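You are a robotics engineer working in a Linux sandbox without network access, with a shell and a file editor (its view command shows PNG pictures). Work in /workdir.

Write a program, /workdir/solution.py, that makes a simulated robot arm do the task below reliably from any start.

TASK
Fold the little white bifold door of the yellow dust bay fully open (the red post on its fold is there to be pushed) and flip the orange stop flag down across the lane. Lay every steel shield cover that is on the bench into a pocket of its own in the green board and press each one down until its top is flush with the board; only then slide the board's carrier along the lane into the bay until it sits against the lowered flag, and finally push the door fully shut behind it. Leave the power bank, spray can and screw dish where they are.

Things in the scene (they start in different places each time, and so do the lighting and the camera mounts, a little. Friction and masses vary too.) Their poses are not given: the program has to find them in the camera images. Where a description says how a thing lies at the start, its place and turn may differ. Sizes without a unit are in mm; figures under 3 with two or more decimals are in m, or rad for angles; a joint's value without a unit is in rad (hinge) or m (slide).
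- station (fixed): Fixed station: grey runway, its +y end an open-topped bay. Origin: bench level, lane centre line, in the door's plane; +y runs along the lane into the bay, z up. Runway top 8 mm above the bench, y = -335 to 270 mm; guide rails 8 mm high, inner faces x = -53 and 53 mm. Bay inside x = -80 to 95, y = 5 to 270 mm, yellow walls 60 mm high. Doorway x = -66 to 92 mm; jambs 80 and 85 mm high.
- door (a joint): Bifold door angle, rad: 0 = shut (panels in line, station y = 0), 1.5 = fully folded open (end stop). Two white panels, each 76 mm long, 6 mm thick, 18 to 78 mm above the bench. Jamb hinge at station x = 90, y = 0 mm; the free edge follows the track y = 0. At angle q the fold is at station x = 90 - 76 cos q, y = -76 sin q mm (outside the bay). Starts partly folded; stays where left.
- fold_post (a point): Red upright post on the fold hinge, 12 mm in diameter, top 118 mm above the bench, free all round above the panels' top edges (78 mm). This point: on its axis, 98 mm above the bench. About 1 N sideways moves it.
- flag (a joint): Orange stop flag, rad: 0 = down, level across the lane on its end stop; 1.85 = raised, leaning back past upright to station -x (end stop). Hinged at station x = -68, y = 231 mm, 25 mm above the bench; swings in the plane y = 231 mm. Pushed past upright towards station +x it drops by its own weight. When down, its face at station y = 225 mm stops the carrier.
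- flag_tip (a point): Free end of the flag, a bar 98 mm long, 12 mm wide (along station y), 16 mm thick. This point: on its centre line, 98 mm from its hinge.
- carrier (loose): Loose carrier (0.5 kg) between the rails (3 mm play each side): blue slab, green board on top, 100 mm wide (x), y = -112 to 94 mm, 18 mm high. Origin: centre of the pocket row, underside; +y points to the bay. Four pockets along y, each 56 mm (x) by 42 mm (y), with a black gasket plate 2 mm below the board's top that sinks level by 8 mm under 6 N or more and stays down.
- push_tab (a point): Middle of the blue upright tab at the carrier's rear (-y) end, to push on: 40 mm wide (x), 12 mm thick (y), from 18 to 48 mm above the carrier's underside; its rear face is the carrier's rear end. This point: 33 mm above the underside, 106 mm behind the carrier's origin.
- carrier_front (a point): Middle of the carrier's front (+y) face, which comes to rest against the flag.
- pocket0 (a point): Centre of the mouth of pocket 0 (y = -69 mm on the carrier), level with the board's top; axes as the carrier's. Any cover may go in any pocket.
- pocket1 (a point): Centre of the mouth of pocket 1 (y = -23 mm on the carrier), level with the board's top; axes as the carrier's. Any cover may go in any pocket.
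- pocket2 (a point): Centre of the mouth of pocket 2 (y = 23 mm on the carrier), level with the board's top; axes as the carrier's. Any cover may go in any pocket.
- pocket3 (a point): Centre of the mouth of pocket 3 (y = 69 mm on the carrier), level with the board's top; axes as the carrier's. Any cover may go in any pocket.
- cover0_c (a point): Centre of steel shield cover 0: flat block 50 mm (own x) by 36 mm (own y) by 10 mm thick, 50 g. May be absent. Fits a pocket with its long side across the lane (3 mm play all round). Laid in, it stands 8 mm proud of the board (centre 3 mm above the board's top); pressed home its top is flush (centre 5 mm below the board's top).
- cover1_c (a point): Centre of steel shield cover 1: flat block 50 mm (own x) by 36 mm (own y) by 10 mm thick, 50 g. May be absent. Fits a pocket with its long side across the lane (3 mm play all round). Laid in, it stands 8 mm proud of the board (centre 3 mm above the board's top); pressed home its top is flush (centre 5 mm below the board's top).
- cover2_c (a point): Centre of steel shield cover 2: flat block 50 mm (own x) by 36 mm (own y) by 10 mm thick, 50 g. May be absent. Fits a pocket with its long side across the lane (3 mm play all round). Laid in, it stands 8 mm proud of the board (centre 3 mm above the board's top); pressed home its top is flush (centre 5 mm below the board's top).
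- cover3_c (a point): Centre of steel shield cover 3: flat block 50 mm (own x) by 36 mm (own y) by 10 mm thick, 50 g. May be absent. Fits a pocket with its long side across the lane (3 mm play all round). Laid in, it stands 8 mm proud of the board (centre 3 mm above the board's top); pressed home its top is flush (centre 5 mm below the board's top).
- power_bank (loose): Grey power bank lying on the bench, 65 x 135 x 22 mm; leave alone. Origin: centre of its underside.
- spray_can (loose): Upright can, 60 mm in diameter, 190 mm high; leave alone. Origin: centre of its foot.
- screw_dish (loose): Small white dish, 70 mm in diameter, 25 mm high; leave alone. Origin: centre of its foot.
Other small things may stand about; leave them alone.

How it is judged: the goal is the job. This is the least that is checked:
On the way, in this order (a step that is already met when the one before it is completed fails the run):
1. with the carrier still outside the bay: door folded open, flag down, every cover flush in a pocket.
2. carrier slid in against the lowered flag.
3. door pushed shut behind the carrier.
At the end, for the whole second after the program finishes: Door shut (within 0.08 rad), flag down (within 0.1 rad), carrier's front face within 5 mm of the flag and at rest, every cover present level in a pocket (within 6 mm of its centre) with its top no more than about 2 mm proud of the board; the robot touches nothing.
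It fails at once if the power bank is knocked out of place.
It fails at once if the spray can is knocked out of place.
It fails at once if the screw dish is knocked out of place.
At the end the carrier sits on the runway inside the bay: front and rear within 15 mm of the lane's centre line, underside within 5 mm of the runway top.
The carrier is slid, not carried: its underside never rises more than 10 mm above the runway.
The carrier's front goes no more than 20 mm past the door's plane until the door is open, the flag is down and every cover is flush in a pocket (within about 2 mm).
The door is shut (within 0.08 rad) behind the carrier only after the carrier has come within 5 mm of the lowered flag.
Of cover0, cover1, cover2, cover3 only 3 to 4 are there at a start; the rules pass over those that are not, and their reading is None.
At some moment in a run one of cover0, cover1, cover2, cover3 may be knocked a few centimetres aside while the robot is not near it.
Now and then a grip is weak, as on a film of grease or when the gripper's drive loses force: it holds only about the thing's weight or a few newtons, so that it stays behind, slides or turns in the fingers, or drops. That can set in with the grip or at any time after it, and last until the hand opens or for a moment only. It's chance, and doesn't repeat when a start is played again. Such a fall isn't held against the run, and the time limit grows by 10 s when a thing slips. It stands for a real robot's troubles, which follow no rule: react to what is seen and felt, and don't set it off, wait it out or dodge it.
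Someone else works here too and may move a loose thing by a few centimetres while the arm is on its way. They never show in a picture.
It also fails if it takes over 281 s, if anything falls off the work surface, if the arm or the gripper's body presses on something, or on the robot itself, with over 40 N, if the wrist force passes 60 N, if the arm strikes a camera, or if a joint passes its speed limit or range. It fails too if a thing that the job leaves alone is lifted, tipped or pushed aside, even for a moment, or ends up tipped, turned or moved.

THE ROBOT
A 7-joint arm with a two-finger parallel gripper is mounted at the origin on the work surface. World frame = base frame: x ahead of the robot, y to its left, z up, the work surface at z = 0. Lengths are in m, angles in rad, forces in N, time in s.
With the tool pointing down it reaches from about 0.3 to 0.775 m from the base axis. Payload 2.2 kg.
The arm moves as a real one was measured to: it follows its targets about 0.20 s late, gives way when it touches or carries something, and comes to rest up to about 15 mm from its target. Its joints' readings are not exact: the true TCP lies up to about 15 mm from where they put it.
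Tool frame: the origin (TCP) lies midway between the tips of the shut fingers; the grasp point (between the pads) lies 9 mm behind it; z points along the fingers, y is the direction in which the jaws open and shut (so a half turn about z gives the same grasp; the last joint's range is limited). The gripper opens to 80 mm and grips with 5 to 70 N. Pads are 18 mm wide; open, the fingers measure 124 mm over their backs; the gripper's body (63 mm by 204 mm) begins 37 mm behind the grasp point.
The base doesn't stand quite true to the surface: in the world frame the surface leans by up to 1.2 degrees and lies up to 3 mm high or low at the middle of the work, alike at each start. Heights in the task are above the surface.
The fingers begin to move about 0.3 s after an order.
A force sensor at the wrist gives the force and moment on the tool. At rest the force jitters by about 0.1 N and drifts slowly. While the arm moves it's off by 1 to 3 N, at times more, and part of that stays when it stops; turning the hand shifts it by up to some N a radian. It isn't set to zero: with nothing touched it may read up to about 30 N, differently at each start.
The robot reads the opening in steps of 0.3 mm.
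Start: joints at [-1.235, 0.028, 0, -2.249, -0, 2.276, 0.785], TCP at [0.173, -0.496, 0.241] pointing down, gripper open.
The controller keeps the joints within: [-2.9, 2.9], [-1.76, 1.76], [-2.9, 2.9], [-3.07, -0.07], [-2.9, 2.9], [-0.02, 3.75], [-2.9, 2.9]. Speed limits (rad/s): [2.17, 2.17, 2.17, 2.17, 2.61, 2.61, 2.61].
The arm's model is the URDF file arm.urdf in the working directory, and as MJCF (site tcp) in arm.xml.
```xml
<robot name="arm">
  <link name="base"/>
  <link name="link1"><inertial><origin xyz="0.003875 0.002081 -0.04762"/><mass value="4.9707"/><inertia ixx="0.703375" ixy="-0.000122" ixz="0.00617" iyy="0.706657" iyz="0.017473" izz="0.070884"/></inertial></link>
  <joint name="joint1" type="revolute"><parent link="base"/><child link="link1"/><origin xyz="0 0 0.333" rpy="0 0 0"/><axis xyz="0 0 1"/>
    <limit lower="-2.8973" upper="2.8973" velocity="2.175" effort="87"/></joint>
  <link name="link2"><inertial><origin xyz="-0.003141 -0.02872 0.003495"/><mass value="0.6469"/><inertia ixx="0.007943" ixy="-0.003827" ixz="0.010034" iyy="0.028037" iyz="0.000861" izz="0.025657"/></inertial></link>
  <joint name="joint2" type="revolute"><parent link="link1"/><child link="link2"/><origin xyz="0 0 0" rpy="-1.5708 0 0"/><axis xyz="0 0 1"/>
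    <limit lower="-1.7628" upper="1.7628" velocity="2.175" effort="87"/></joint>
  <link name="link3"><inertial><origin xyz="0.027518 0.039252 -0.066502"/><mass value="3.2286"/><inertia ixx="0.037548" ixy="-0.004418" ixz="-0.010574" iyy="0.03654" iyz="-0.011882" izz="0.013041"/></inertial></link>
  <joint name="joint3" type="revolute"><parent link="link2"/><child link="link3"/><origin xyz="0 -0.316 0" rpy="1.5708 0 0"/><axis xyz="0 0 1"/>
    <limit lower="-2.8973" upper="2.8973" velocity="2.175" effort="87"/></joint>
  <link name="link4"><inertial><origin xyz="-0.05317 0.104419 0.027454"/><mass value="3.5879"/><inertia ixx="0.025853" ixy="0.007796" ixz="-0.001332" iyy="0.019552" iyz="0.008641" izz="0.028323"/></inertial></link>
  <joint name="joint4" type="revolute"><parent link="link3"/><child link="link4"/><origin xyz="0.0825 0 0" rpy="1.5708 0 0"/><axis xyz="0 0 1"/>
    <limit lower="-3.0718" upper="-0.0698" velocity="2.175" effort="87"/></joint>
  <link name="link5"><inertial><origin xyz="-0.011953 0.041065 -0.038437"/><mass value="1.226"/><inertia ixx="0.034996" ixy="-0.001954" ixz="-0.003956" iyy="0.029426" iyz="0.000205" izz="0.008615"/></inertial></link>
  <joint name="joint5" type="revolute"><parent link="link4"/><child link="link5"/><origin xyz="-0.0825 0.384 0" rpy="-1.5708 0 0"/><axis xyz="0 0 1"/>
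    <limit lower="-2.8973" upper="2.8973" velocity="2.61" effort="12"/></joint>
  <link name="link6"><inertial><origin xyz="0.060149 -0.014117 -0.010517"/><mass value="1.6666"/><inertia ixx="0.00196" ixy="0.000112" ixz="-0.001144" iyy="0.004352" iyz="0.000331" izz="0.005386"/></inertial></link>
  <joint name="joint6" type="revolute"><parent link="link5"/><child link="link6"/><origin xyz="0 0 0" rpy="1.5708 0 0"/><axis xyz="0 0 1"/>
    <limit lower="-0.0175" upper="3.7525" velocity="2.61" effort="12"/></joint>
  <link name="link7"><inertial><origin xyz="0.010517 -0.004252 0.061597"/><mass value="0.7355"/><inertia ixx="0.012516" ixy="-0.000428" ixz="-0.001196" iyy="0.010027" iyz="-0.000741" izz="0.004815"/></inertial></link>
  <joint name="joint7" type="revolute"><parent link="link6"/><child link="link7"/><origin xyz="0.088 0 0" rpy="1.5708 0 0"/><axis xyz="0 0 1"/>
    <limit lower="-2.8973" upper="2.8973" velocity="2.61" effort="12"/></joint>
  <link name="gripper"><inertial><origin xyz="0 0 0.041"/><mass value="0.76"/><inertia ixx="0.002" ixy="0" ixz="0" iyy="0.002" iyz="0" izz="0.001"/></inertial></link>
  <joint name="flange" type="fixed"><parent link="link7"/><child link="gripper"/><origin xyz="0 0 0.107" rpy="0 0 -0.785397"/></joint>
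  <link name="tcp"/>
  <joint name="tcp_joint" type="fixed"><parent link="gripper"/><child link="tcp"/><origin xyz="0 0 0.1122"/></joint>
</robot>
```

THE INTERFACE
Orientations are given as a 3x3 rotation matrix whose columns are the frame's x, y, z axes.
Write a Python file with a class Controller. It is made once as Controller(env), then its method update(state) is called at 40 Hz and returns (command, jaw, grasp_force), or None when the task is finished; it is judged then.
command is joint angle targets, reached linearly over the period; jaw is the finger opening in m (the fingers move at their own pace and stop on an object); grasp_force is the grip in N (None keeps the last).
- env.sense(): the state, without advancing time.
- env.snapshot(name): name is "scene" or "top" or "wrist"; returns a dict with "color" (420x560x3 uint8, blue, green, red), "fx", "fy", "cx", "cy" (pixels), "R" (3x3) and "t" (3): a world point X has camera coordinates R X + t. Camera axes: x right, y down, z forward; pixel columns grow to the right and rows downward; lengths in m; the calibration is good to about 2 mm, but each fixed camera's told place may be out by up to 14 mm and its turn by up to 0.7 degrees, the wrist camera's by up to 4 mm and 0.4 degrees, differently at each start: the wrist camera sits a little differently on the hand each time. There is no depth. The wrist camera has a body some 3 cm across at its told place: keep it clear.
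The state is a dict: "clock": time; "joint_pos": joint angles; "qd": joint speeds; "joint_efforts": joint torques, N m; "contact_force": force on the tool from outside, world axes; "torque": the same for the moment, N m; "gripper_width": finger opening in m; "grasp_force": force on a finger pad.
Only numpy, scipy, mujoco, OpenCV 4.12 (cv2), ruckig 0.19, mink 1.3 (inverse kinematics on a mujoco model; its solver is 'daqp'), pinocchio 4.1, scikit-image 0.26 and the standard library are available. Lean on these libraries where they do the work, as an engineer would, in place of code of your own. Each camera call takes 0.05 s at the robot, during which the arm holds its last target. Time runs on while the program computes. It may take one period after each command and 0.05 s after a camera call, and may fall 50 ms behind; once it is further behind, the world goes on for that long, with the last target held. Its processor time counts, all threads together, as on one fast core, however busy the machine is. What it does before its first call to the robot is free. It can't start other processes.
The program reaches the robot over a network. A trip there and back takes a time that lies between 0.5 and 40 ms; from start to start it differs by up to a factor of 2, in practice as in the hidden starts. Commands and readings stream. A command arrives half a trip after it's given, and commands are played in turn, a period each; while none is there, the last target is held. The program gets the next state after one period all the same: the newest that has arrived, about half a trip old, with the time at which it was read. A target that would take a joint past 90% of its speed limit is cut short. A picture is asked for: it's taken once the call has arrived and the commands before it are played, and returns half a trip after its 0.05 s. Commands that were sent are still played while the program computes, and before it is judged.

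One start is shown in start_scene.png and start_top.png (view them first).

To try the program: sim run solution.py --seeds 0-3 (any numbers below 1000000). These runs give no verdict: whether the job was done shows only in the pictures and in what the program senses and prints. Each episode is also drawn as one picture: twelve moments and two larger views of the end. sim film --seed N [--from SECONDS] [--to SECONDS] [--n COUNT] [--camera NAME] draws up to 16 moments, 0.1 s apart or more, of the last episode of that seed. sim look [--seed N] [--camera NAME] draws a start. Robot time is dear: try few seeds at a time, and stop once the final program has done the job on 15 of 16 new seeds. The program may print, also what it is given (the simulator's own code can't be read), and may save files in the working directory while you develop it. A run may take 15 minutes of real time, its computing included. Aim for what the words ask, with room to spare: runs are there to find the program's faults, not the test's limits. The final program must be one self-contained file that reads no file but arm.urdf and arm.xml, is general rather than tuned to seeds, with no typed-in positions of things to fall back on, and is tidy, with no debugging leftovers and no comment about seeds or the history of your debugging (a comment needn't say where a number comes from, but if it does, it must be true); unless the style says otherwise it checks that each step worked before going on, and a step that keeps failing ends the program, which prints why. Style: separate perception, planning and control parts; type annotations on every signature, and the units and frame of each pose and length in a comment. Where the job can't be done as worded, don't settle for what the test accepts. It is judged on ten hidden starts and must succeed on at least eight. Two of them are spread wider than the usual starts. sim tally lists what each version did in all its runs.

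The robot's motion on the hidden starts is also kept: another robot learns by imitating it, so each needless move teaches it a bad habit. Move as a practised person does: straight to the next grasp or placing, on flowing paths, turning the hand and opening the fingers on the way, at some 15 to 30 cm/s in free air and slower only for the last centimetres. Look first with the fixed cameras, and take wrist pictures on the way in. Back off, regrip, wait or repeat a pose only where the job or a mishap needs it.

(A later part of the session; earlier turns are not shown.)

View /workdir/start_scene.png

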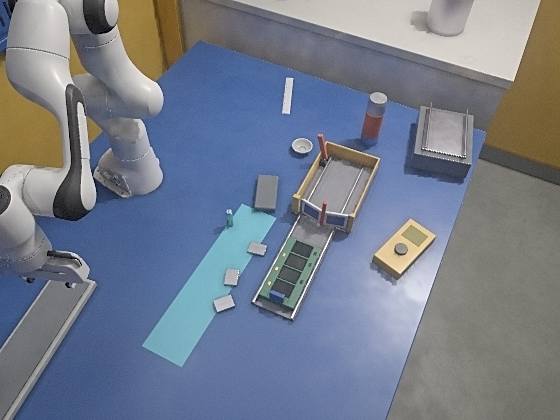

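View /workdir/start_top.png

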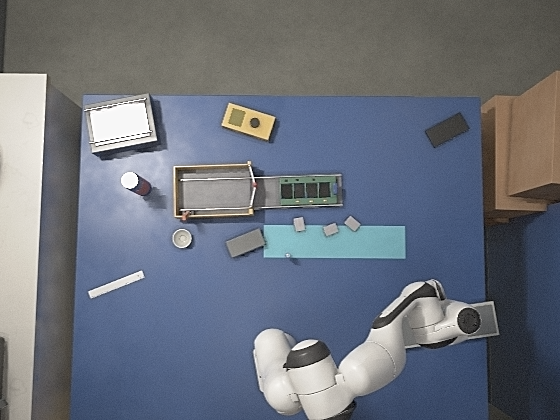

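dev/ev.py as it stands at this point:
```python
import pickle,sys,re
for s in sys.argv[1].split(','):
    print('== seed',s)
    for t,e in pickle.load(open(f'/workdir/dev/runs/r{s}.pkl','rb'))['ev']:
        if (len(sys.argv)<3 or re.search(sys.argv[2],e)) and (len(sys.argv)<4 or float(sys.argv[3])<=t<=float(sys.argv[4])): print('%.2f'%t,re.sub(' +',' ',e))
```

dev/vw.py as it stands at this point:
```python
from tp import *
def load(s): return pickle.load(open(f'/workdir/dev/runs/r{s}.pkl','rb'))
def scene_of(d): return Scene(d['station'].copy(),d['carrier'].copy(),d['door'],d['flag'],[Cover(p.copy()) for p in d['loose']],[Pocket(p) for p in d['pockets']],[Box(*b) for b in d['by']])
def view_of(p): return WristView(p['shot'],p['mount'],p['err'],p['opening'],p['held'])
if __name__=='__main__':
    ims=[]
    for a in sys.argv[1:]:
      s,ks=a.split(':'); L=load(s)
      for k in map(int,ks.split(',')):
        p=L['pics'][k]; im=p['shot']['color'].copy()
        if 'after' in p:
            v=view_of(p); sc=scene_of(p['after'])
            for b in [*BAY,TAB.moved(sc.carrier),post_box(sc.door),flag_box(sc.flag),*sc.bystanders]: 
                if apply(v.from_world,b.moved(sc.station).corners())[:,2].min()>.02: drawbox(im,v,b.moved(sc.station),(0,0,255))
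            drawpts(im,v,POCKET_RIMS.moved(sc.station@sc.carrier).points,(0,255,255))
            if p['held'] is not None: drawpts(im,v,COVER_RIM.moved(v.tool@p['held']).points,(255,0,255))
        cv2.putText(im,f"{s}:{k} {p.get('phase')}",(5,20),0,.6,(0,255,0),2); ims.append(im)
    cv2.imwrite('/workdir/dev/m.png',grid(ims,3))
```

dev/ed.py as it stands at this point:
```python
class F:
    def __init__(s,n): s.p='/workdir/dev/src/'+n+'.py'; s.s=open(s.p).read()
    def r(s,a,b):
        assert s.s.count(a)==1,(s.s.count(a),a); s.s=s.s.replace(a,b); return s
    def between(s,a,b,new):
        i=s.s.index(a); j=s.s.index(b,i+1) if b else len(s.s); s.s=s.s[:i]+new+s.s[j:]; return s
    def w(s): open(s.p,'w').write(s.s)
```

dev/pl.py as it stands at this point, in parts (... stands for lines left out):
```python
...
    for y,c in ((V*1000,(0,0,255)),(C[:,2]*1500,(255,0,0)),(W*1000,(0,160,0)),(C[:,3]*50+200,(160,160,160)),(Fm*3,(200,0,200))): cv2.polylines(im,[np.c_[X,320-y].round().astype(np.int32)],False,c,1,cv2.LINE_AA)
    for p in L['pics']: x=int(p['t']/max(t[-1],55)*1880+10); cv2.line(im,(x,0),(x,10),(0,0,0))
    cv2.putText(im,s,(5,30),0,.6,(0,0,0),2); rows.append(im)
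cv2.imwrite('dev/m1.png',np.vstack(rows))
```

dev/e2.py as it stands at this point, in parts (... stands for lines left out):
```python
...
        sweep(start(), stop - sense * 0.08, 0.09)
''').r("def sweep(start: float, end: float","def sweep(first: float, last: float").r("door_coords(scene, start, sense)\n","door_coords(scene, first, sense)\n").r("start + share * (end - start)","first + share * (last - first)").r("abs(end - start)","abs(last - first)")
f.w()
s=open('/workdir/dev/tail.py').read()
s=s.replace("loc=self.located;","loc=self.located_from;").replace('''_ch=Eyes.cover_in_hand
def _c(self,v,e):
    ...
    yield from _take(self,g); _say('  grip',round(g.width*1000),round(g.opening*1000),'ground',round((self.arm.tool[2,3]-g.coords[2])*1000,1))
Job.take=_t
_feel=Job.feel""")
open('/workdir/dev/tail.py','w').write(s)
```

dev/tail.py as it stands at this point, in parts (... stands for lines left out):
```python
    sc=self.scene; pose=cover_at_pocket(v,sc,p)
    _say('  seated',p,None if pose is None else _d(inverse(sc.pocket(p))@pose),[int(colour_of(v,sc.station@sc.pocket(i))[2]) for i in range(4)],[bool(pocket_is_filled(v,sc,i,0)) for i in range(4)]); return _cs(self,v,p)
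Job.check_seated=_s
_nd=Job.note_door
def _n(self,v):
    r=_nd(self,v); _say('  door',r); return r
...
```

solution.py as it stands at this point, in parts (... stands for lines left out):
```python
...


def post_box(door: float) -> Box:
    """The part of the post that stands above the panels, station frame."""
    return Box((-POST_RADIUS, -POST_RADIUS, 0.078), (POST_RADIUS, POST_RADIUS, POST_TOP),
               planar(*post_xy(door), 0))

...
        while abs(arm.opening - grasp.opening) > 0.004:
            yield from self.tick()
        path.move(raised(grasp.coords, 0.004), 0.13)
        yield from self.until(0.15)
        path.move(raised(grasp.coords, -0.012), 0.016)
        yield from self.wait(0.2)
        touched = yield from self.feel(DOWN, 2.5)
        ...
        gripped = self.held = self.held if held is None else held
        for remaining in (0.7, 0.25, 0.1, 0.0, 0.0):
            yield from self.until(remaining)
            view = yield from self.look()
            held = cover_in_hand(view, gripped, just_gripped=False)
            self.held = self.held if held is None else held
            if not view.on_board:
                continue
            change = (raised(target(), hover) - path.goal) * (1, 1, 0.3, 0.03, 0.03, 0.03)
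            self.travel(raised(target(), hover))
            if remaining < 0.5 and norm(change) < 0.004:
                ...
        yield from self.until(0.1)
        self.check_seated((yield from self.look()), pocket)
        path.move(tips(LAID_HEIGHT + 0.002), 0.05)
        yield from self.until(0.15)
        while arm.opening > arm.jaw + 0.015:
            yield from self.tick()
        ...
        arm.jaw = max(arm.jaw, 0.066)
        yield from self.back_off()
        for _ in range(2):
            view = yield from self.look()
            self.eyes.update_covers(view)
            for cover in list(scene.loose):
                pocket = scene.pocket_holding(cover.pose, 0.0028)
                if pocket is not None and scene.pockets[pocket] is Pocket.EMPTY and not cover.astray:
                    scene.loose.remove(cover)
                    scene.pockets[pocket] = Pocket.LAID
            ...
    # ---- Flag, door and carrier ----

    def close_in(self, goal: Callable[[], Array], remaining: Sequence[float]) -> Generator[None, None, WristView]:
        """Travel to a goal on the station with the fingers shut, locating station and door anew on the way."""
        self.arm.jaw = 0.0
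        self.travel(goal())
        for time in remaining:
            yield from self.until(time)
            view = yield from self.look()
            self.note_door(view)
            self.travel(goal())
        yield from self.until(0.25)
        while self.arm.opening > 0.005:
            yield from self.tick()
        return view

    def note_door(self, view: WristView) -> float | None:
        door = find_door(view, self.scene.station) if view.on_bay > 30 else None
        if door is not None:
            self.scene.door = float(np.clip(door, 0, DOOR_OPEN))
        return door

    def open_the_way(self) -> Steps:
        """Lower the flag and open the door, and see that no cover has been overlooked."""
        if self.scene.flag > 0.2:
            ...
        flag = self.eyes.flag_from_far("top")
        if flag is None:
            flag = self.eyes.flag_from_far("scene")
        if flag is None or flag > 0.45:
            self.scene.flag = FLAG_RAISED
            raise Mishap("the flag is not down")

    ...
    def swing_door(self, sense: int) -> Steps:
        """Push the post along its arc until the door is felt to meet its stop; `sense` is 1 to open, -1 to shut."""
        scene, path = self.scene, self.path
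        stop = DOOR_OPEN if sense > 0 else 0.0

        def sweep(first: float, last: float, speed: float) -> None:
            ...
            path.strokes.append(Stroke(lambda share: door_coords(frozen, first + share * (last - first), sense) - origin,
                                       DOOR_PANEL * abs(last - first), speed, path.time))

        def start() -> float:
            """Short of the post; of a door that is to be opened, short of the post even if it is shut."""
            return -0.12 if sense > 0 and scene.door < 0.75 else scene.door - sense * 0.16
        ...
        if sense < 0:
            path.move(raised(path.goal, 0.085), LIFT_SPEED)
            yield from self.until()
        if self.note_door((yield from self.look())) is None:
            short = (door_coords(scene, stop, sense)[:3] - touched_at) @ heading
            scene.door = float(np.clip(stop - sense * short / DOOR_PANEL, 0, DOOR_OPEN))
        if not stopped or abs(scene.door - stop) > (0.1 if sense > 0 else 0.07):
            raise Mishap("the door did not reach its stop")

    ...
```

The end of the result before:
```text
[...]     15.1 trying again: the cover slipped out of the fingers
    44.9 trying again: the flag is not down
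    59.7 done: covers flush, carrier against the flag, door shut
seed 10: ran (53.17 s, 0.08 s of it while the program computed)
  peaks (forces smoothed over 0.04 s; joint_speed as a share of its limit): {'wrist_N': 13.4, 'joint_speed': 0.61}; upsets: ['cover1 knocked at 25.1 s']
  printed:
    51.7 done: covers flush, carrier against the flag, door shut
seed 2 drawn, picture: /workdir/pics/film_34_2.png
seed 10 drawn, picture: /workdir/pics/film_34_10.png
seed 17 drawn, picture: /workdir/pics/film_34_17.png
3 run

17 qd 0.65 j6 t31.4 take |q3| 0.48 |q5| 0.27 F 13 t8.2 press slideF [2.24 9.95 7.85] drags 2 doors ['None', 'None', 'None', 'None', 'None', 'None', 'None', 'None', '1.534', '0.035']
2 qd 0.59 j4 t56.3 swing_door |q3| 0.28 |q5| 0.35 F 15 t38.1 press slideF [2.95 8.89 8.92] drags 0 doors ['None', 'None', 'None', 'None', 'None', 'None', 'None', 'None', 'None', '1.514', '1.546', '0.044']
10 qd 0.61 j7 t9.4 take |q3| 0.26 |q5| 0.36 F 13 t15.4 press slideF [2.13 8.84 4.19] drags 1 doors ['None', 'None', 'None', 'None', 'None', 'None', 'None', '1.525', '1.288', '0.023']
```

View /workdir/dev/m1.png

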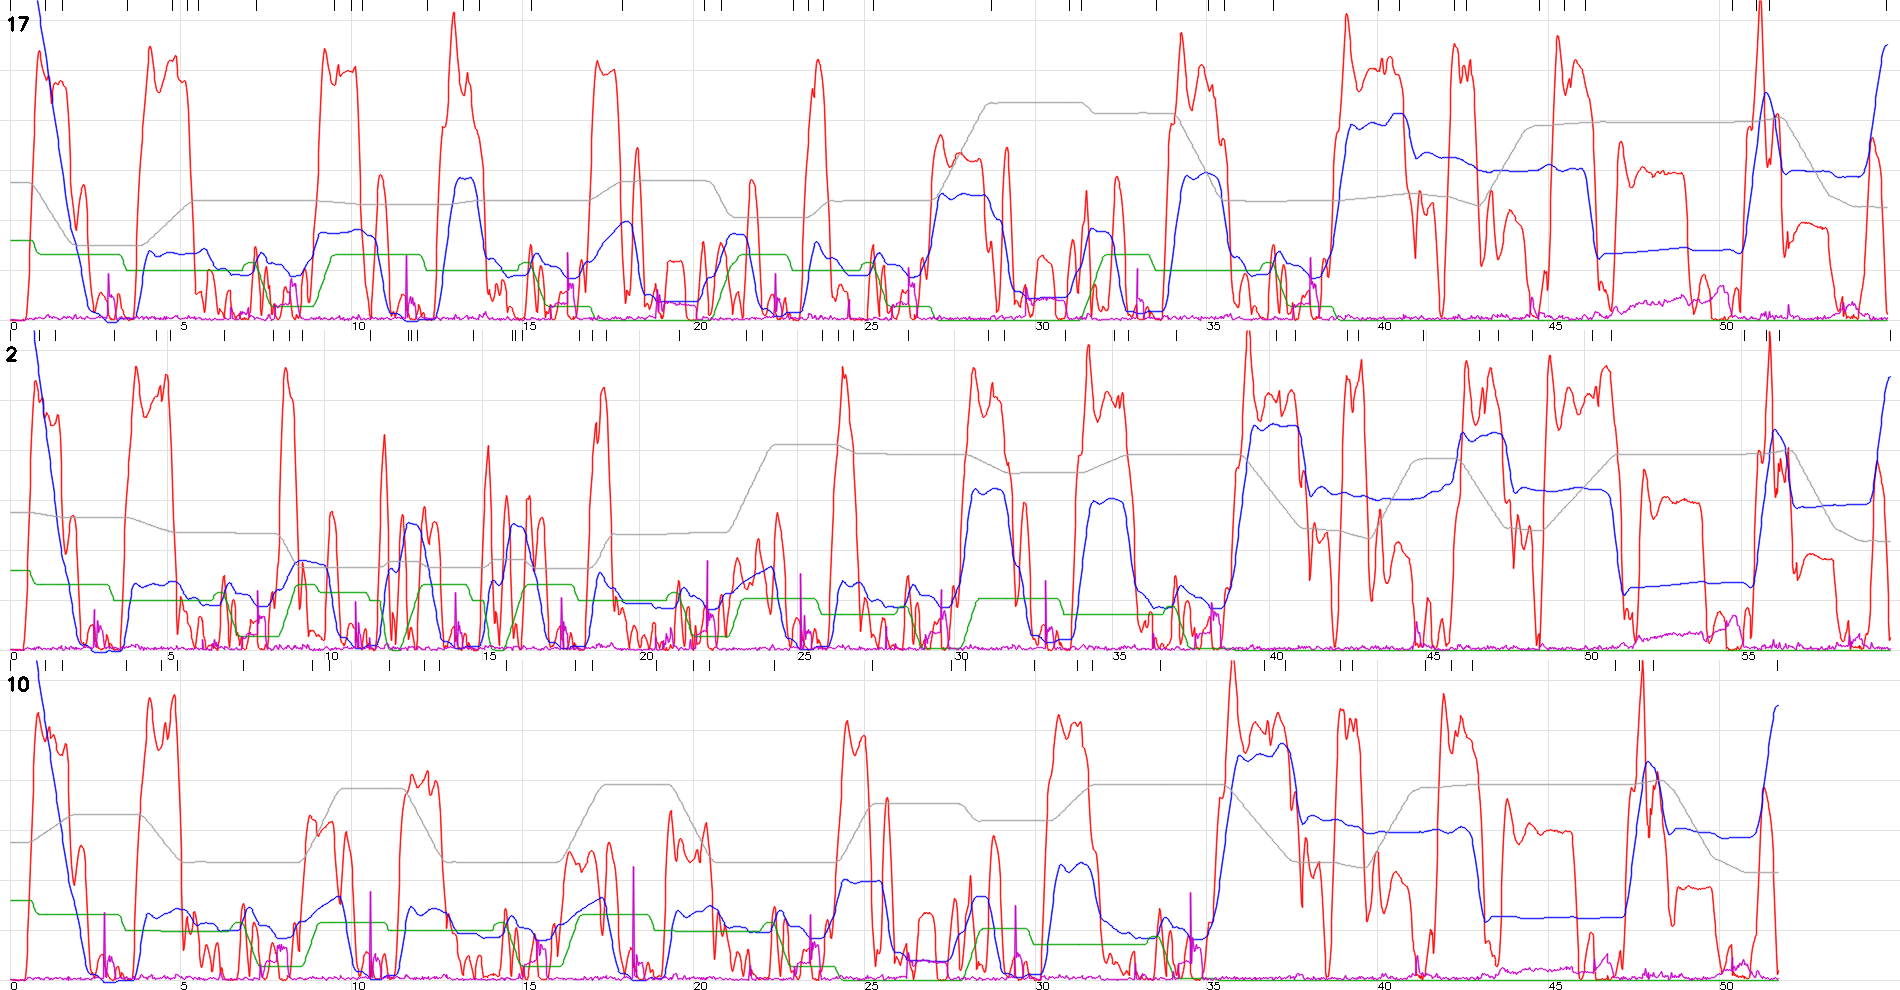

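```bash
cd /workdir && python dev/ev.py 2 . 8 16;  python dev/ev.py 2 . 38 52; python dev/ev.py 10 . 35 52; python - <<'E'
import sys; sys.path.insert(0,'dev')
from vw import *
L=load(2)
print([(round(x[1],2),round(x[0]['grasp_force'],1),round(x[0]['gripper_width']*1000,1)) for x in L['ticks'] if 11<x[1]<11.9 or 14.3<x[1]<15.2][::2])
print([(k,p['name'],round(p['t'],1)) for k,p in enumerate(L['pics']) if p['name']!='wrist'])
E
```

```bash
cd /workdir && sim film --seed 2 --from 40 --to 49 --n 12
```

```text
== seed 2
8.08  pressed [-0.2 68.9 0.3]
8.21 > approach [] [ 607.4 -174.6 30.3]
8.38 look 9 148 0 carrier [ 601. -243.1 10.4][ 0.1 0.1 -5.2] rel [ 0. -194.2] tool [ 1.5 -125.3 36.2] ms 21
8.38  covers [] 3
8.88 look 10 95 0 carrier [ 598.5 -243.9 10.7][ 0.1 0.1 -5.5] rel [ -0. -194.4] tool [ -75.6 -172.2 49.8] ms 63
8.88  covers ['*[ 485. -247.2 12.9]10.1'] 3
9.28 look 11 46 0 carrier [ 597. -242.5 10.7][ 0.2 0.1 -5.6] rel [ -0. -194.6] tool [-117.6 -202.9 57.3] ms 45
9.28  covers ['*[ 485. -246.9 12.2]9.4', '[ 500. -339.6 12.4]9.9'] 3
9.37 > take [] [ 485.5 -242.6 60. ]
10.99 feel True force [-2.5 1.5 3.1] station [-111.6 -209.2 -1.4] left [ 0.5 -0.4 -3.7]
11.42  grip 50 58 ground -0.3
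11.42 > lay_in [] [ 485.9 -247.3 3.4]
11.44 look 12 0 0 carrier [ 597. -242.5 10.7][ 0.2 0.1 -5.6] rel [ -0. -194.6] tool [-110.2 -209.8 0.6] ms 22
11.44  held [ 0.3 0. -8. ] ('[ 0.7 0. -8. ]', 0.2, -0.5)
11.77 !! trying again: the cover slipped out of the fingers
11.77 > recover [] [ 486.1 -247.5 14.7]
12.64 look 13 164 0 carrier [ 598.7 -243.6 9.8][ 0.1 0.1 -5.4] rel [ 0. -195.] tool [ -93.3 -218.4 83.5] ms 18
12.64  covers ['[ 500. -341.1 11.6]9.9', '[ 482.5 -245.3 10.9]9.0'] 3
12.72 > approach [] [ 502.8 -258. 84.8]
12.74 look 14 168 0 carrier [ 598.9 -243.6 9.6][ 0.1 0.1 -5.3] rel [ 0.1 -195.1] tool [ -94.9 -217.9 82.7] ms 12
12.74  covers ['[ 500.1 -341.1 11.6]10.0', '*[ 482.6 -245.3 10.9]9.1'] 3
12.94 look 15 172 0 carrier [ 598.9 -243.6 9.6][ 0.1 0.1 -5.3] rel [ 0.1 -195.1] tool [ -96.3 -217.4 81.6] ms 18
12.94  covers ['[ 500. -341. 11.5]10.0', '*[ 482.5 -245.2 10.8]9.1'] 3
13.02 > take [] [ 498.3 -255.7 80.1]
14.17 feel True force [-3.7 2.1 4.9] station [-115.9 -207.1 -0.3] left [ 0.2 -0.2 -3.8]
14.69  grip 50 66 ground 0.4
14.69 > lay_in [] [ 482.9 -245.3 2.7]
14.72 look 16 0 0 carrier [ 598.9 -243.6 9.6][ 0.1 0.1 -5.3] rel [ 0.1 -195.1] tool [-115.3 -207.3 1.1] ms 16
14.72  held [ 0.2 0. -8.6] ('[-0.2 0.1 -8.6]', 0.1, -0.1)
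15.07 !! trying again: the cover slipped out of the fingers
15.07 > recover [] [ 484.7 -246.2 17.5]
15.97 look 17 170 0 carrier [ 598.7 -243.7 9.6][ 0.1 0. -5.4] rel [ 0.1 -195.2] tool [ -87.6 -221. 83. ] ms 17
15.97  covers ['[ 500. -341.2 11.6]10.1', '[ 481.1 -244.1 10.7]9.1'] 3
== seed 2
38.19  pressed [ -0.3 -22.2 0.6]
38.39  pressed [ -0.3 -22.2 0.5]
38.49 > lower_flag [] [ 599.4 -267.5 28.5]
40.22 look 36 0 0 carrier [ 601.1 -245. 9.2][-0.1 -0.5 -4.5] rel [ 1.1 -194.2] tool [-79.8 48.4 150.4] ms 35
40.22  door None
40.82 look 37 0 64 carrier [ 605.2 -234. 13.9][-0.1 -0.6 -4.8] rel [ 1.1 -194.2] tool [-128.7 180.1 146. ] ms 36
40.82  door None
41.92 > swing_door [1] [569.5 194.9 104.9]
42.47 look 38 0 92 carrier [ 607.3 -242.3 16.3][-0. -0.8 -4.4] rel [ 1.1 -194.2] tool [-41.7 184.9 97. ] ms 36
42.47  door None
42.82 look 39 0 0 carrier [ 607.3 -242.3 16.3][-0. -0.8 -4.4] rel [ 1.1 -194.2] tool [-10.7 99.8 94.4] ms 31
42.82  door None
44.64 feel True force [-5.5 -0.6 6.5] station [ 65.8 -75. 91.8] left [2.4 0.5 1.2]
44.89 look 40 211 20 carrier [ 603.9 -246.1 11.4][-0.1 -0.9 -4.4] rel [ 1.2 -193.5] tool [ 68.7 -70.4 97.4] ms 18
44.89  door None
44.89  flag top 0.4748427351586502
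44.89 !! trying again: the flag is not down
45.54 > lower_flag [] [ 668.6 -126.5 110.1]
46.67 look 42 12 106 carrier [ 604.3 -242.2 12.6][ 0.2 -0.8 -4.6] rel [ 1.6 -194.5] tool [-29.1 60.8 137.5] ms 34
46.67  door None
47.27 look 43 0 63 carrier [ 605.8 -236.5 13. ][ 0.2 -0.8 -4.7] rel [ 1.6 -194.5] tool [-113.1 189.3 139.5] ms 11
47.27  door None
48.35  flag top None
48.35  flag scene 0.12754144528226707
48.35 > slide_carrier [] [569.7 191.4 107. ]
50.27 look 46 228 13 carrier [ 602.3 -247.3 9.6][ 0. -0.6 -4.3] rel [ 1.7 -194. ] tool [ -14.7 -156.1 105.8] ms 35
50.27  door None
50.88 look 47 130 0 carrier [ 598.8 -247.7 5.9][-0.1 -0.6 -4.4] rel [ 1.6 -194.1] tool [ 1.8 -314.1 94.4] ms 14
50.88  door None
== seed 10
36.71 look 28 0 104 carrier [ 600.9 -301.7 13.5][ 0.2 -0.6 -3.9] rel [ -0.3 -208.8] tool [-83.8 43.7 144.3] ms 46
36.71  door None
37.31 look 29 0 72 carrier [ 603.2 -296. 13.2][ 0.2 -0.7 -3.7] rel [ -0.3 -208.8] tool [-124.8 185. 151.1] ms 20
37.31  door None
38.38 > swing_door [1] [563.7 146. 106.9]
38.93 look 30 0 102 carrier [ 602.3 -299.7 14.9][ 0.1 -1. -3.8] rel [ -0.3 -208.8] tool [-41.5 180.6 99.4] ms 29
38.93  door None
39.28 look 31 0 126 carrier [ 602.1 -301.3 13.3][ 0. -1. -3.7] rel [ -0.3 -208.8] tool [-10. 97.6 97.6] ms 30
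39.28  door None
41.16 feel True force [-5.6 0.5 6.3] station [ 67. -75.1 92. ] left [2.5 0.2 1. ]
41.41 look 32 180 18 carrier [ 599.9 -305.4 9.9][ 0.2 -1. -3.6] rel [ -0.1 -209.5] tool [ 69.2 -71.4 95.7] ms 48
41.41  door None
41.41  flag top 0.209931986581923
41.41 > slide_carrier [] [ 676. -172.1 99.2]
42.18 look 34 194 3 carrier [ 597.7 -305.8 9.1][ 0.1 -1. -4.3] rel [ -0.1 -209.3] tool [ 38.6 -180.6 97. ] ms 18
42.18  door None
42.78 look 35 132 0 carrier [ 594.2 -306.1 6.6][ 0. -1. -4.5] rel [ -0.2 -209.4] tool [ 8.7 -322. 92.8] ms 21
42.78  door None
46.61 feel True force [ 0.6 -6.9 1.5] station [-0.1 7.5 42.9] left [ 1.2 13.7 -0.8]
46.96 look 36 61 14 carrier [621.9 37.8 12.7][-0. -1. -4.8] rel [ -0.9 134.2] tool [-2.1 5.1 37.4] ms 41
46.96 > swing_door [-1] [610. -90.7 42. ]
47.66 look 37 137 56 carrier [622. 36. 12.6][-0. -0.9 -4.8] rel [ -0.7 133.7] tool [ 17.4 -11.1 110.7] ms 21
47.66  door 1.525878506816249
48.08 look 38 118 37 carrier [622. 32.2 12.3][-0.1 -0.8 -4.8] rel [ -0.6 131. ] tool [ 88.3 -54.8 136.1] ms 14
48.08  door 1.2889118189581348
50.62 feel True force [-1.7 -3.7 -4.1] station [10.8 -9.3 90.7] left [2.4 9. 2.3]
51.72 look 39 149 93 carrier [622.8 34. 11.6][-0.1 -0.8 -4.5] rel [ -0.7 130.3] tool [ 11.7 -16.8 179.4] ms 53
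51.72  door 0.023366428323218717
51.72 !! done: covers flush, carrier against the flag, door shut
[(11.02, 0.0, 58.0), (11.07, 4.0, 58.0), (11.12, 2.0, 58.0), (11.17, 0.2, 58.0), (11.22, 0.0, 58.0), (11.27, 0.0, 58.0), (11.32, 0.0, 57.4), (11.37, 0.0, 54.0), (11.42, 23.1, 49.7), (11.52, 25.0, 49.7), (11.57, 25.0, 49.7), (11.62, 18.7, 49.7), (11.67, 5.0, 50.0), (11.72, 4.0, 50.0), (11.77, 0.0, 43.9), (11.82, 0.0, 34.1), (11.87, 0.0, 23.9), (14.32, 2.0, 66.0), (14.37, 0.0, 66.0), (14.42, 0.0, 66.0), (14.47, 0.0, 66.0), (14.52, 0.0, 63.9), (14.57, 0.0, 59.9), (14.62, 0.0, 55.3), (14.67, 0.0, 50.3), (14.77, 25.0, 49.7), (14.82, 25.0, 49.7), (14.87, 18.7, 49.7), (14.92, 4.3, 50.0), (14.97, 3.3, 50.0), (15.02, 3.1, 49.7), (15.07, 0.0, 39.9), (15.12, 0.0, 29.8), (15.17, 0.0, 20.0)]
[(0, 'top', 0.0), (1, 'scene', 0.0), (41, 'top', 44.9), (44, 'top', 48.4), (45, 'scene', 48.4), (52, 'top', 59.7), (53, 'scene', 59.7)]
```

```text
picture: /workdir/pics/part_0_2.png
```

```bash
cd /workdir && python - <<'E'
import sys; sys.path.insert(0,'dev')
from vw import *
ims=[]
for s in (2,10,17,0,9):
    L=load(s)
    for k,p in enumerate(L['pics']):
        if p['name']=='top' and k>0 and k<len(L['pics'])-2: ims.append(cv2.resize(p['shot']['color'][120:300,120:360],None,fx=2.33,fy=2.33)[:419,:559]); cv2.putText(ims[-1],f'{s}:{k}',(5,20),0,.6,(0,255,0),2)
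cv2.imwrite('dev/m1.png',grid(ims,3))
E
python dev/vw.py 2:36,37,38,39,40 10:30,31,32,37,38,39 17:35
```

View /workdir/dev/m1.png

View /workdir/dev/m.png

View /workdir/pics/part_0_2.png

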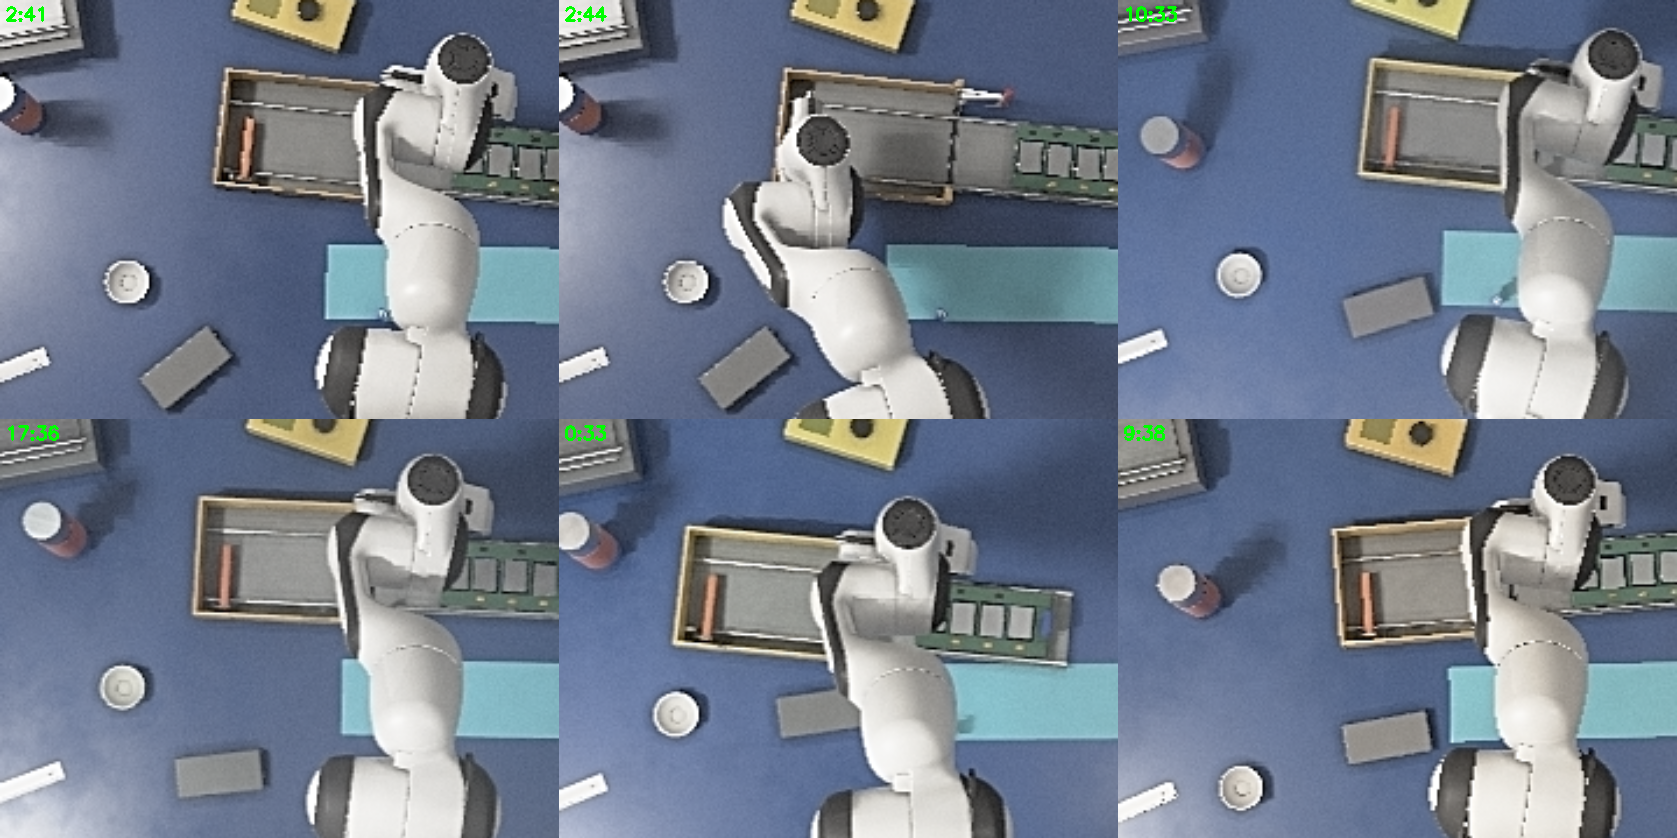

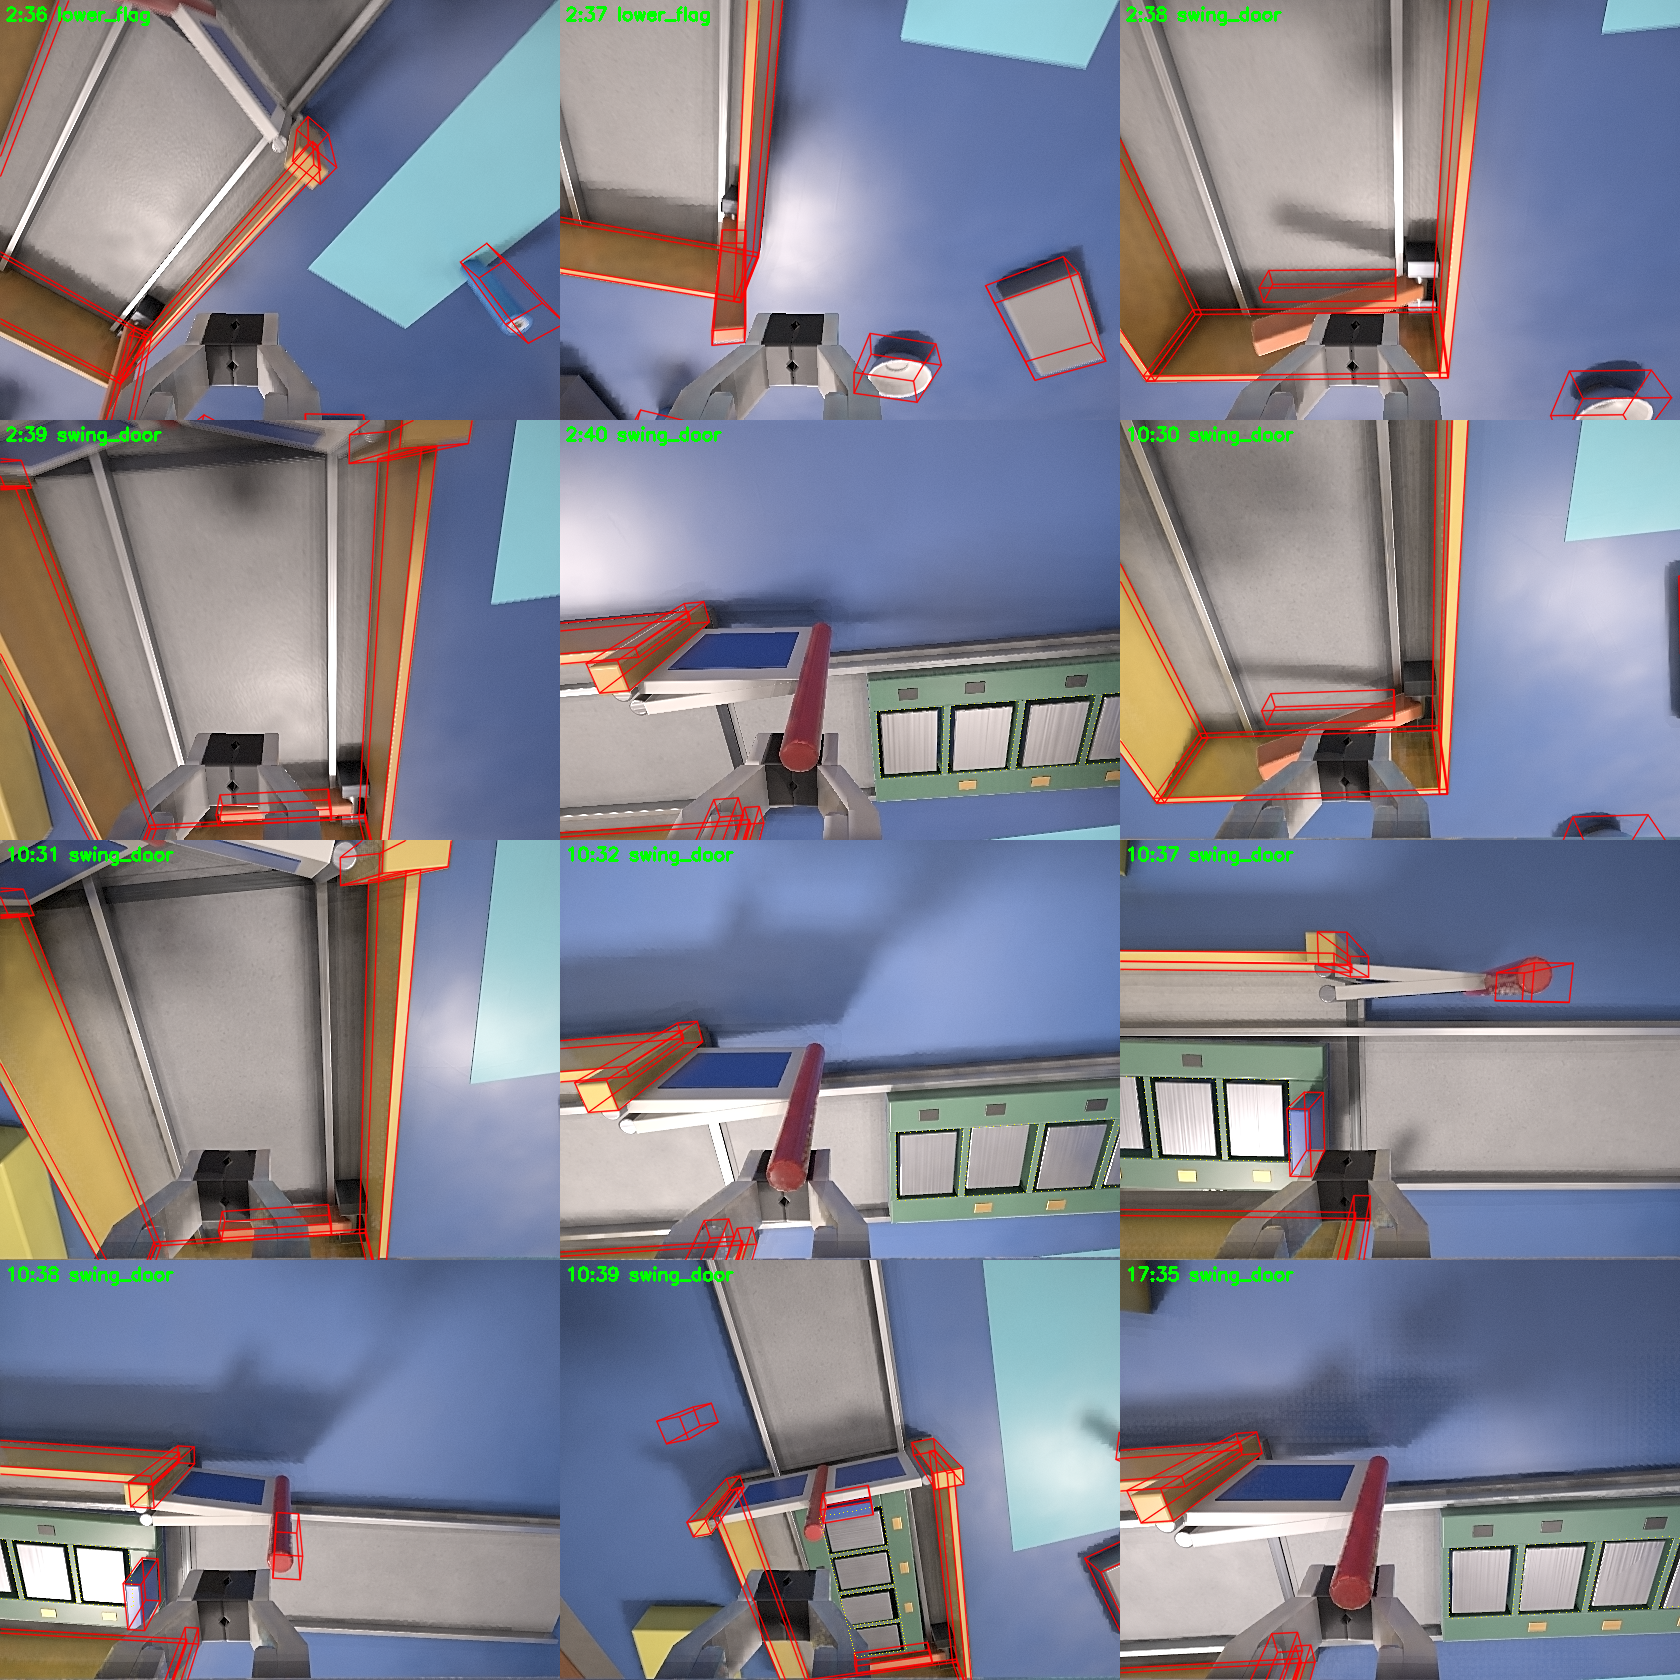

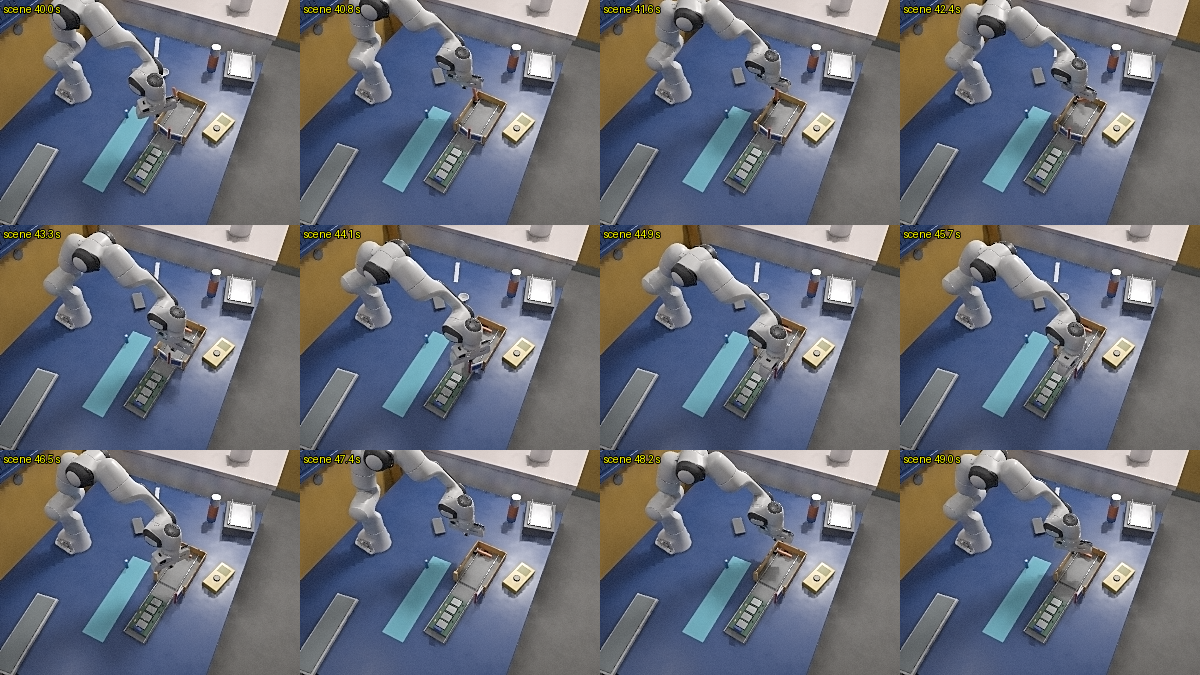

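```bash
cd /workdir && cat > dev/e9.py <<'E'
from ed import F
F('1_head').r('''    """The part of the post that stands above the panels, station frame."""
    return Box((-POST_RADIUS, -POST_RADIUS, 0.078),''','''    """The red post, station frame."""
    return Box((-POST_RADIUS, -POST_RADIUS, 0.018),''').w()
F('4_ctrl').r('''            self.note_door(view)
''','').r("locating station and door anew on the way","locating it anew on the way").between('''    def note_door''','''    def open_the_way''',''
).r('''        if flag is None or flag > 0.45:
''','''        if flag is None or flag > FLAG_RAISED / 2:  # it does not stay between upright and down
''').between('''        stop = DOOR_OPEN if sense''','''        def sweep''','''        start, stop = (-0.12, DOOR_OPEN) if sense > 0 else (DOOR_OPEN + 0.16, 0.0)

''').between('''        def start() -> float''','''        yield from self.until(0.15)
        sweep(stop - sense''','''        yield from self.close_in(lambda: door_coords(scene, start, sense), (0.8, 0.45))
        sweep(start, stop - sense * 0.08, 0.09)
''').between('''        if self.note_door((yield''','''        if not stopped or abs''','''        view = yield from self.look()
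        door = find_door(view, scene.station) if sense < 0 and view.on_bay > 30 else None
        if door is None:
            door = stop - sense * (door_coords(scene, stop, sense)[:3] - touched_at) @ heading / DOOR_PANEL
        scene.door = float(np.clip(door, 0, DOOR_OPEN))
''').w()
s=open('dev/tail.py').read()
i=s.index('_nd=Job.note_door'); j=s.index('_ff=Eyes')
s=s[:i]+'''_sd=Job.swing_door
def _n(self,sense):
    try: yield from _sd(self,sense)
    finally: _say('  door',self.scene.door)
Job.swing_door=_n
'''+s[j:]
open('dev/tail.py','w').write(s)
E
PYTHONPATH=dev python dev/e9.py; cat dev/rp.py; python - <<'E'
import sys; sys.path.insert(0,'dev')
from vw import *
for s in (0,1,3,2,9,10,17):
    L=load(s); p=[p for p in L['pics'] if 'after' in p][-1]; print(s,find_door(view_of(p),p['after']['station']))
arm=Arm(D[0]['st'])
class Env:
    def __init__(s,d): s.d=d
    def snapshot(s,n): return s.d[n]
for d in D:
    e=Eyes(Env(d),arm.tool,arm.skeleton(),.0804); print([None if (x:=find_door(View(d[n]),e.stations[n])) is None else round(x,2) for n in e.FIXED],end=' ')
E
python dev/rp.py 2 | tail -22
```

```text
from vw import *
import part
for s in sys.argv[1].split(','):
    L=load(s); e=Eyes.__new__(Eyes); e.pictures=0; e.located_from=None; e.scene=None; print('== seed',s); bad=[]
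    for k,p in enumerate(L['pics']):
        if 'before' not in p: continue
        b=scene_of(p['before'])
        if e.located_from is not None:
            b.station=e.scene.station
            if abs(b.carrier[1,3]-e.scene.carrier[1,3])<.03 or s=='0': b.carrier=e.scene.carrier
        e.scene=b; e.mount,e.mount_error=p['mount'],p['err']; e.env=type('E',(),{'snapshot':lambda _,n:p['shot']})()
        fx=[]; ol=Eyes.locate; e.locate=lambda v:(fx.append(ol(e,v)),fx[-1])[1]
        t=time.process_time(); v=e.look(p['opening'],p['held']); t=time.process_time()-t; f=fx[0]
        if f.share>0: print(k,p['phase'][:5],f.on_board,f.on_bay,'%.2f'%f.share,((b.station@b.carrier)[:3,3]*1000).round(1),(b.carrier[:2,3]*1000).round(1),'%d'%(t*1000),end=' | ' if k%2 else '\n')
0 0.001424529565034102
1 0.006103197966859848
3 0.0004188336379702342
2 0.0005184074703699984
9 -0.005847444299566831
10 6.804986690919006e-05
17 0.002649836737054749
[0.47, None] [0.3, 0.27] [None, 0.28] [0.25, 0.17] [None, 0.34] [0.48, 0.59] [0.25, 0.29] [0.42, 0.43] [None, 0.37] [0.53, 0.55] [None, None] [0.25, 0.27] [None, 0.36] [None, 0.49] [None, 0.3] [None, 0.32] [None, 0.45] [None, 0.35] [None, 0.39] [None, 0.37] == seed 2
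6 lay_i 63 0 0.73 [ 598.5 -242.8    9.2] [  -0.1 -194.3] 13
7 lay_i 127 0 0.88 [ 600.  -243.1   10.6] [  -0.1 -194.3] 18 | 8 press 129 0 0.98 [ 600.9 -243.1   10.6] [  -0.  -194.2] 9
9 appro 148 0 0.95 [ 601.  -243.1   10.4] [   0.  -194.2] 9 | 10 appro 95 0 0.75 [ 598.5 -243.9   10.7] [  -0.  -194.4] 34
11 appro 46 0 0.71 [ 597.  -242.5   10.7] [  -0.  -194.6] 26 | 13 recov 164 0 0.98 [ 598.7 -243.6    9.8] [   0. -195.] 9 | 14 appro 168 0 0.95 [ 598.9 -243.6    9.6] [   0.1 -195.1] 9
15 appro 172 0 0.95 [ 598.9 -243.6    9.6] [   0.1 -195.1] 9 | 17 recov 170 0 0.97 [ 598.7 -243.7    9.6] [   0.1 -195.2] 9 | 18 appro 174 0 0.96 [ 598.8 -243.7    9.7] [   0.1 -195.2] 9
19 appro 180 0 0.96 [ 598.8 -243.7    9.5] [   0.1 -195.1] 9 | 22 lay_i 73 0 0.80 [ 598.9 -244.9    8.2] [   0.1 -195.5] 9
23 press 48 0 0.80 [ 600.  -245.3    8.9] [   0.2 -195.6] 20 | 24 appro 108 0 0.92 [ 598.9 -245.8    7.7] [   0.1 -195.9] 9
25 appro 86 0 0.95 [ 598.1 -245.8    7.3] [   0.1 -196. ] 8 | 27 lay_i 90 0 0.81 [ 599.7 -244.     7.1] [   0.2 -195. ] 8 | 28 lay_i 151 0 0.68 [ 601.5 -244.6    9.4] [   0.2 -195.1] 37
29 press 135 0 0.68 [ 601.8 -244.8   10.2] [   0.2 -195.2] 38 | 30 appro 71 36 0.79 [ 605.  -242.4   12.1] [   1.  -195.6] 21
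31 appro 0 75 0.88 [ 604.6 -240.4   13.6] [   1.  -195.6] 8 | 33 lay_i 247 7 0.92 [ 603.6 -245.7   10.4] [   1.2 -194.4] 9 | 34 lay_i 183 0 0.80 [ 601.  -245.8    8.1] [   1.1 -194.5] 21
35 press 129 0 0.76 [ 601.1 -245.     9.2] [   1.1 -194.2] 20 | 36 lower 0 76 0.43 [ 601.1 -245.     9.2] [   1.1 -194.2] 25
37 lower 0 64 0.90 [ 605.2 -234.    13.9] [   1.1 -194.2] 20 | 38 swing 0 92 0.59 [ 607.3 -242.3   16.3] [   1.1 -194.2] 24
39 swing 0 97 0.54 [ 607.3 -242.3   16.3] [   1.1 -194.2] 24 | 40 swing 211 20 0.86 [ 603.9 -246.1   11.4] [   1.2 -193.5] 10
42 lower 12 106 0.56 [ 604.3 -242.2   12.6] [   1.6 -194.5] 25
43 lower 0 63 0.85 [ 605.8 -236.5   13. ] [   1.6 -194.5] 8 | 46 slide 228 13 0.80 [ 602.3 -247.3    9.6] [   1.7 -194. ] 23
47 slide 130 0 0.83 [ 598.8 -247.7    5.9] [   1.6 -194.1] 9 | 48 slide 75 0 0.68 [626.   82.1  12.7] [  1.7 136. ] 22
49 swing 144 37 0.78 [627.8  79.1  13.7] [ -0.1 128.8] 21 | 50 swing 145 42 0.95 [627.   75.8  11.3] [ -0.1 128.3] 9
51 swing 126 68 0.56 [626.7  78.   12.7] [ -0.3 129.9] 27 |
```

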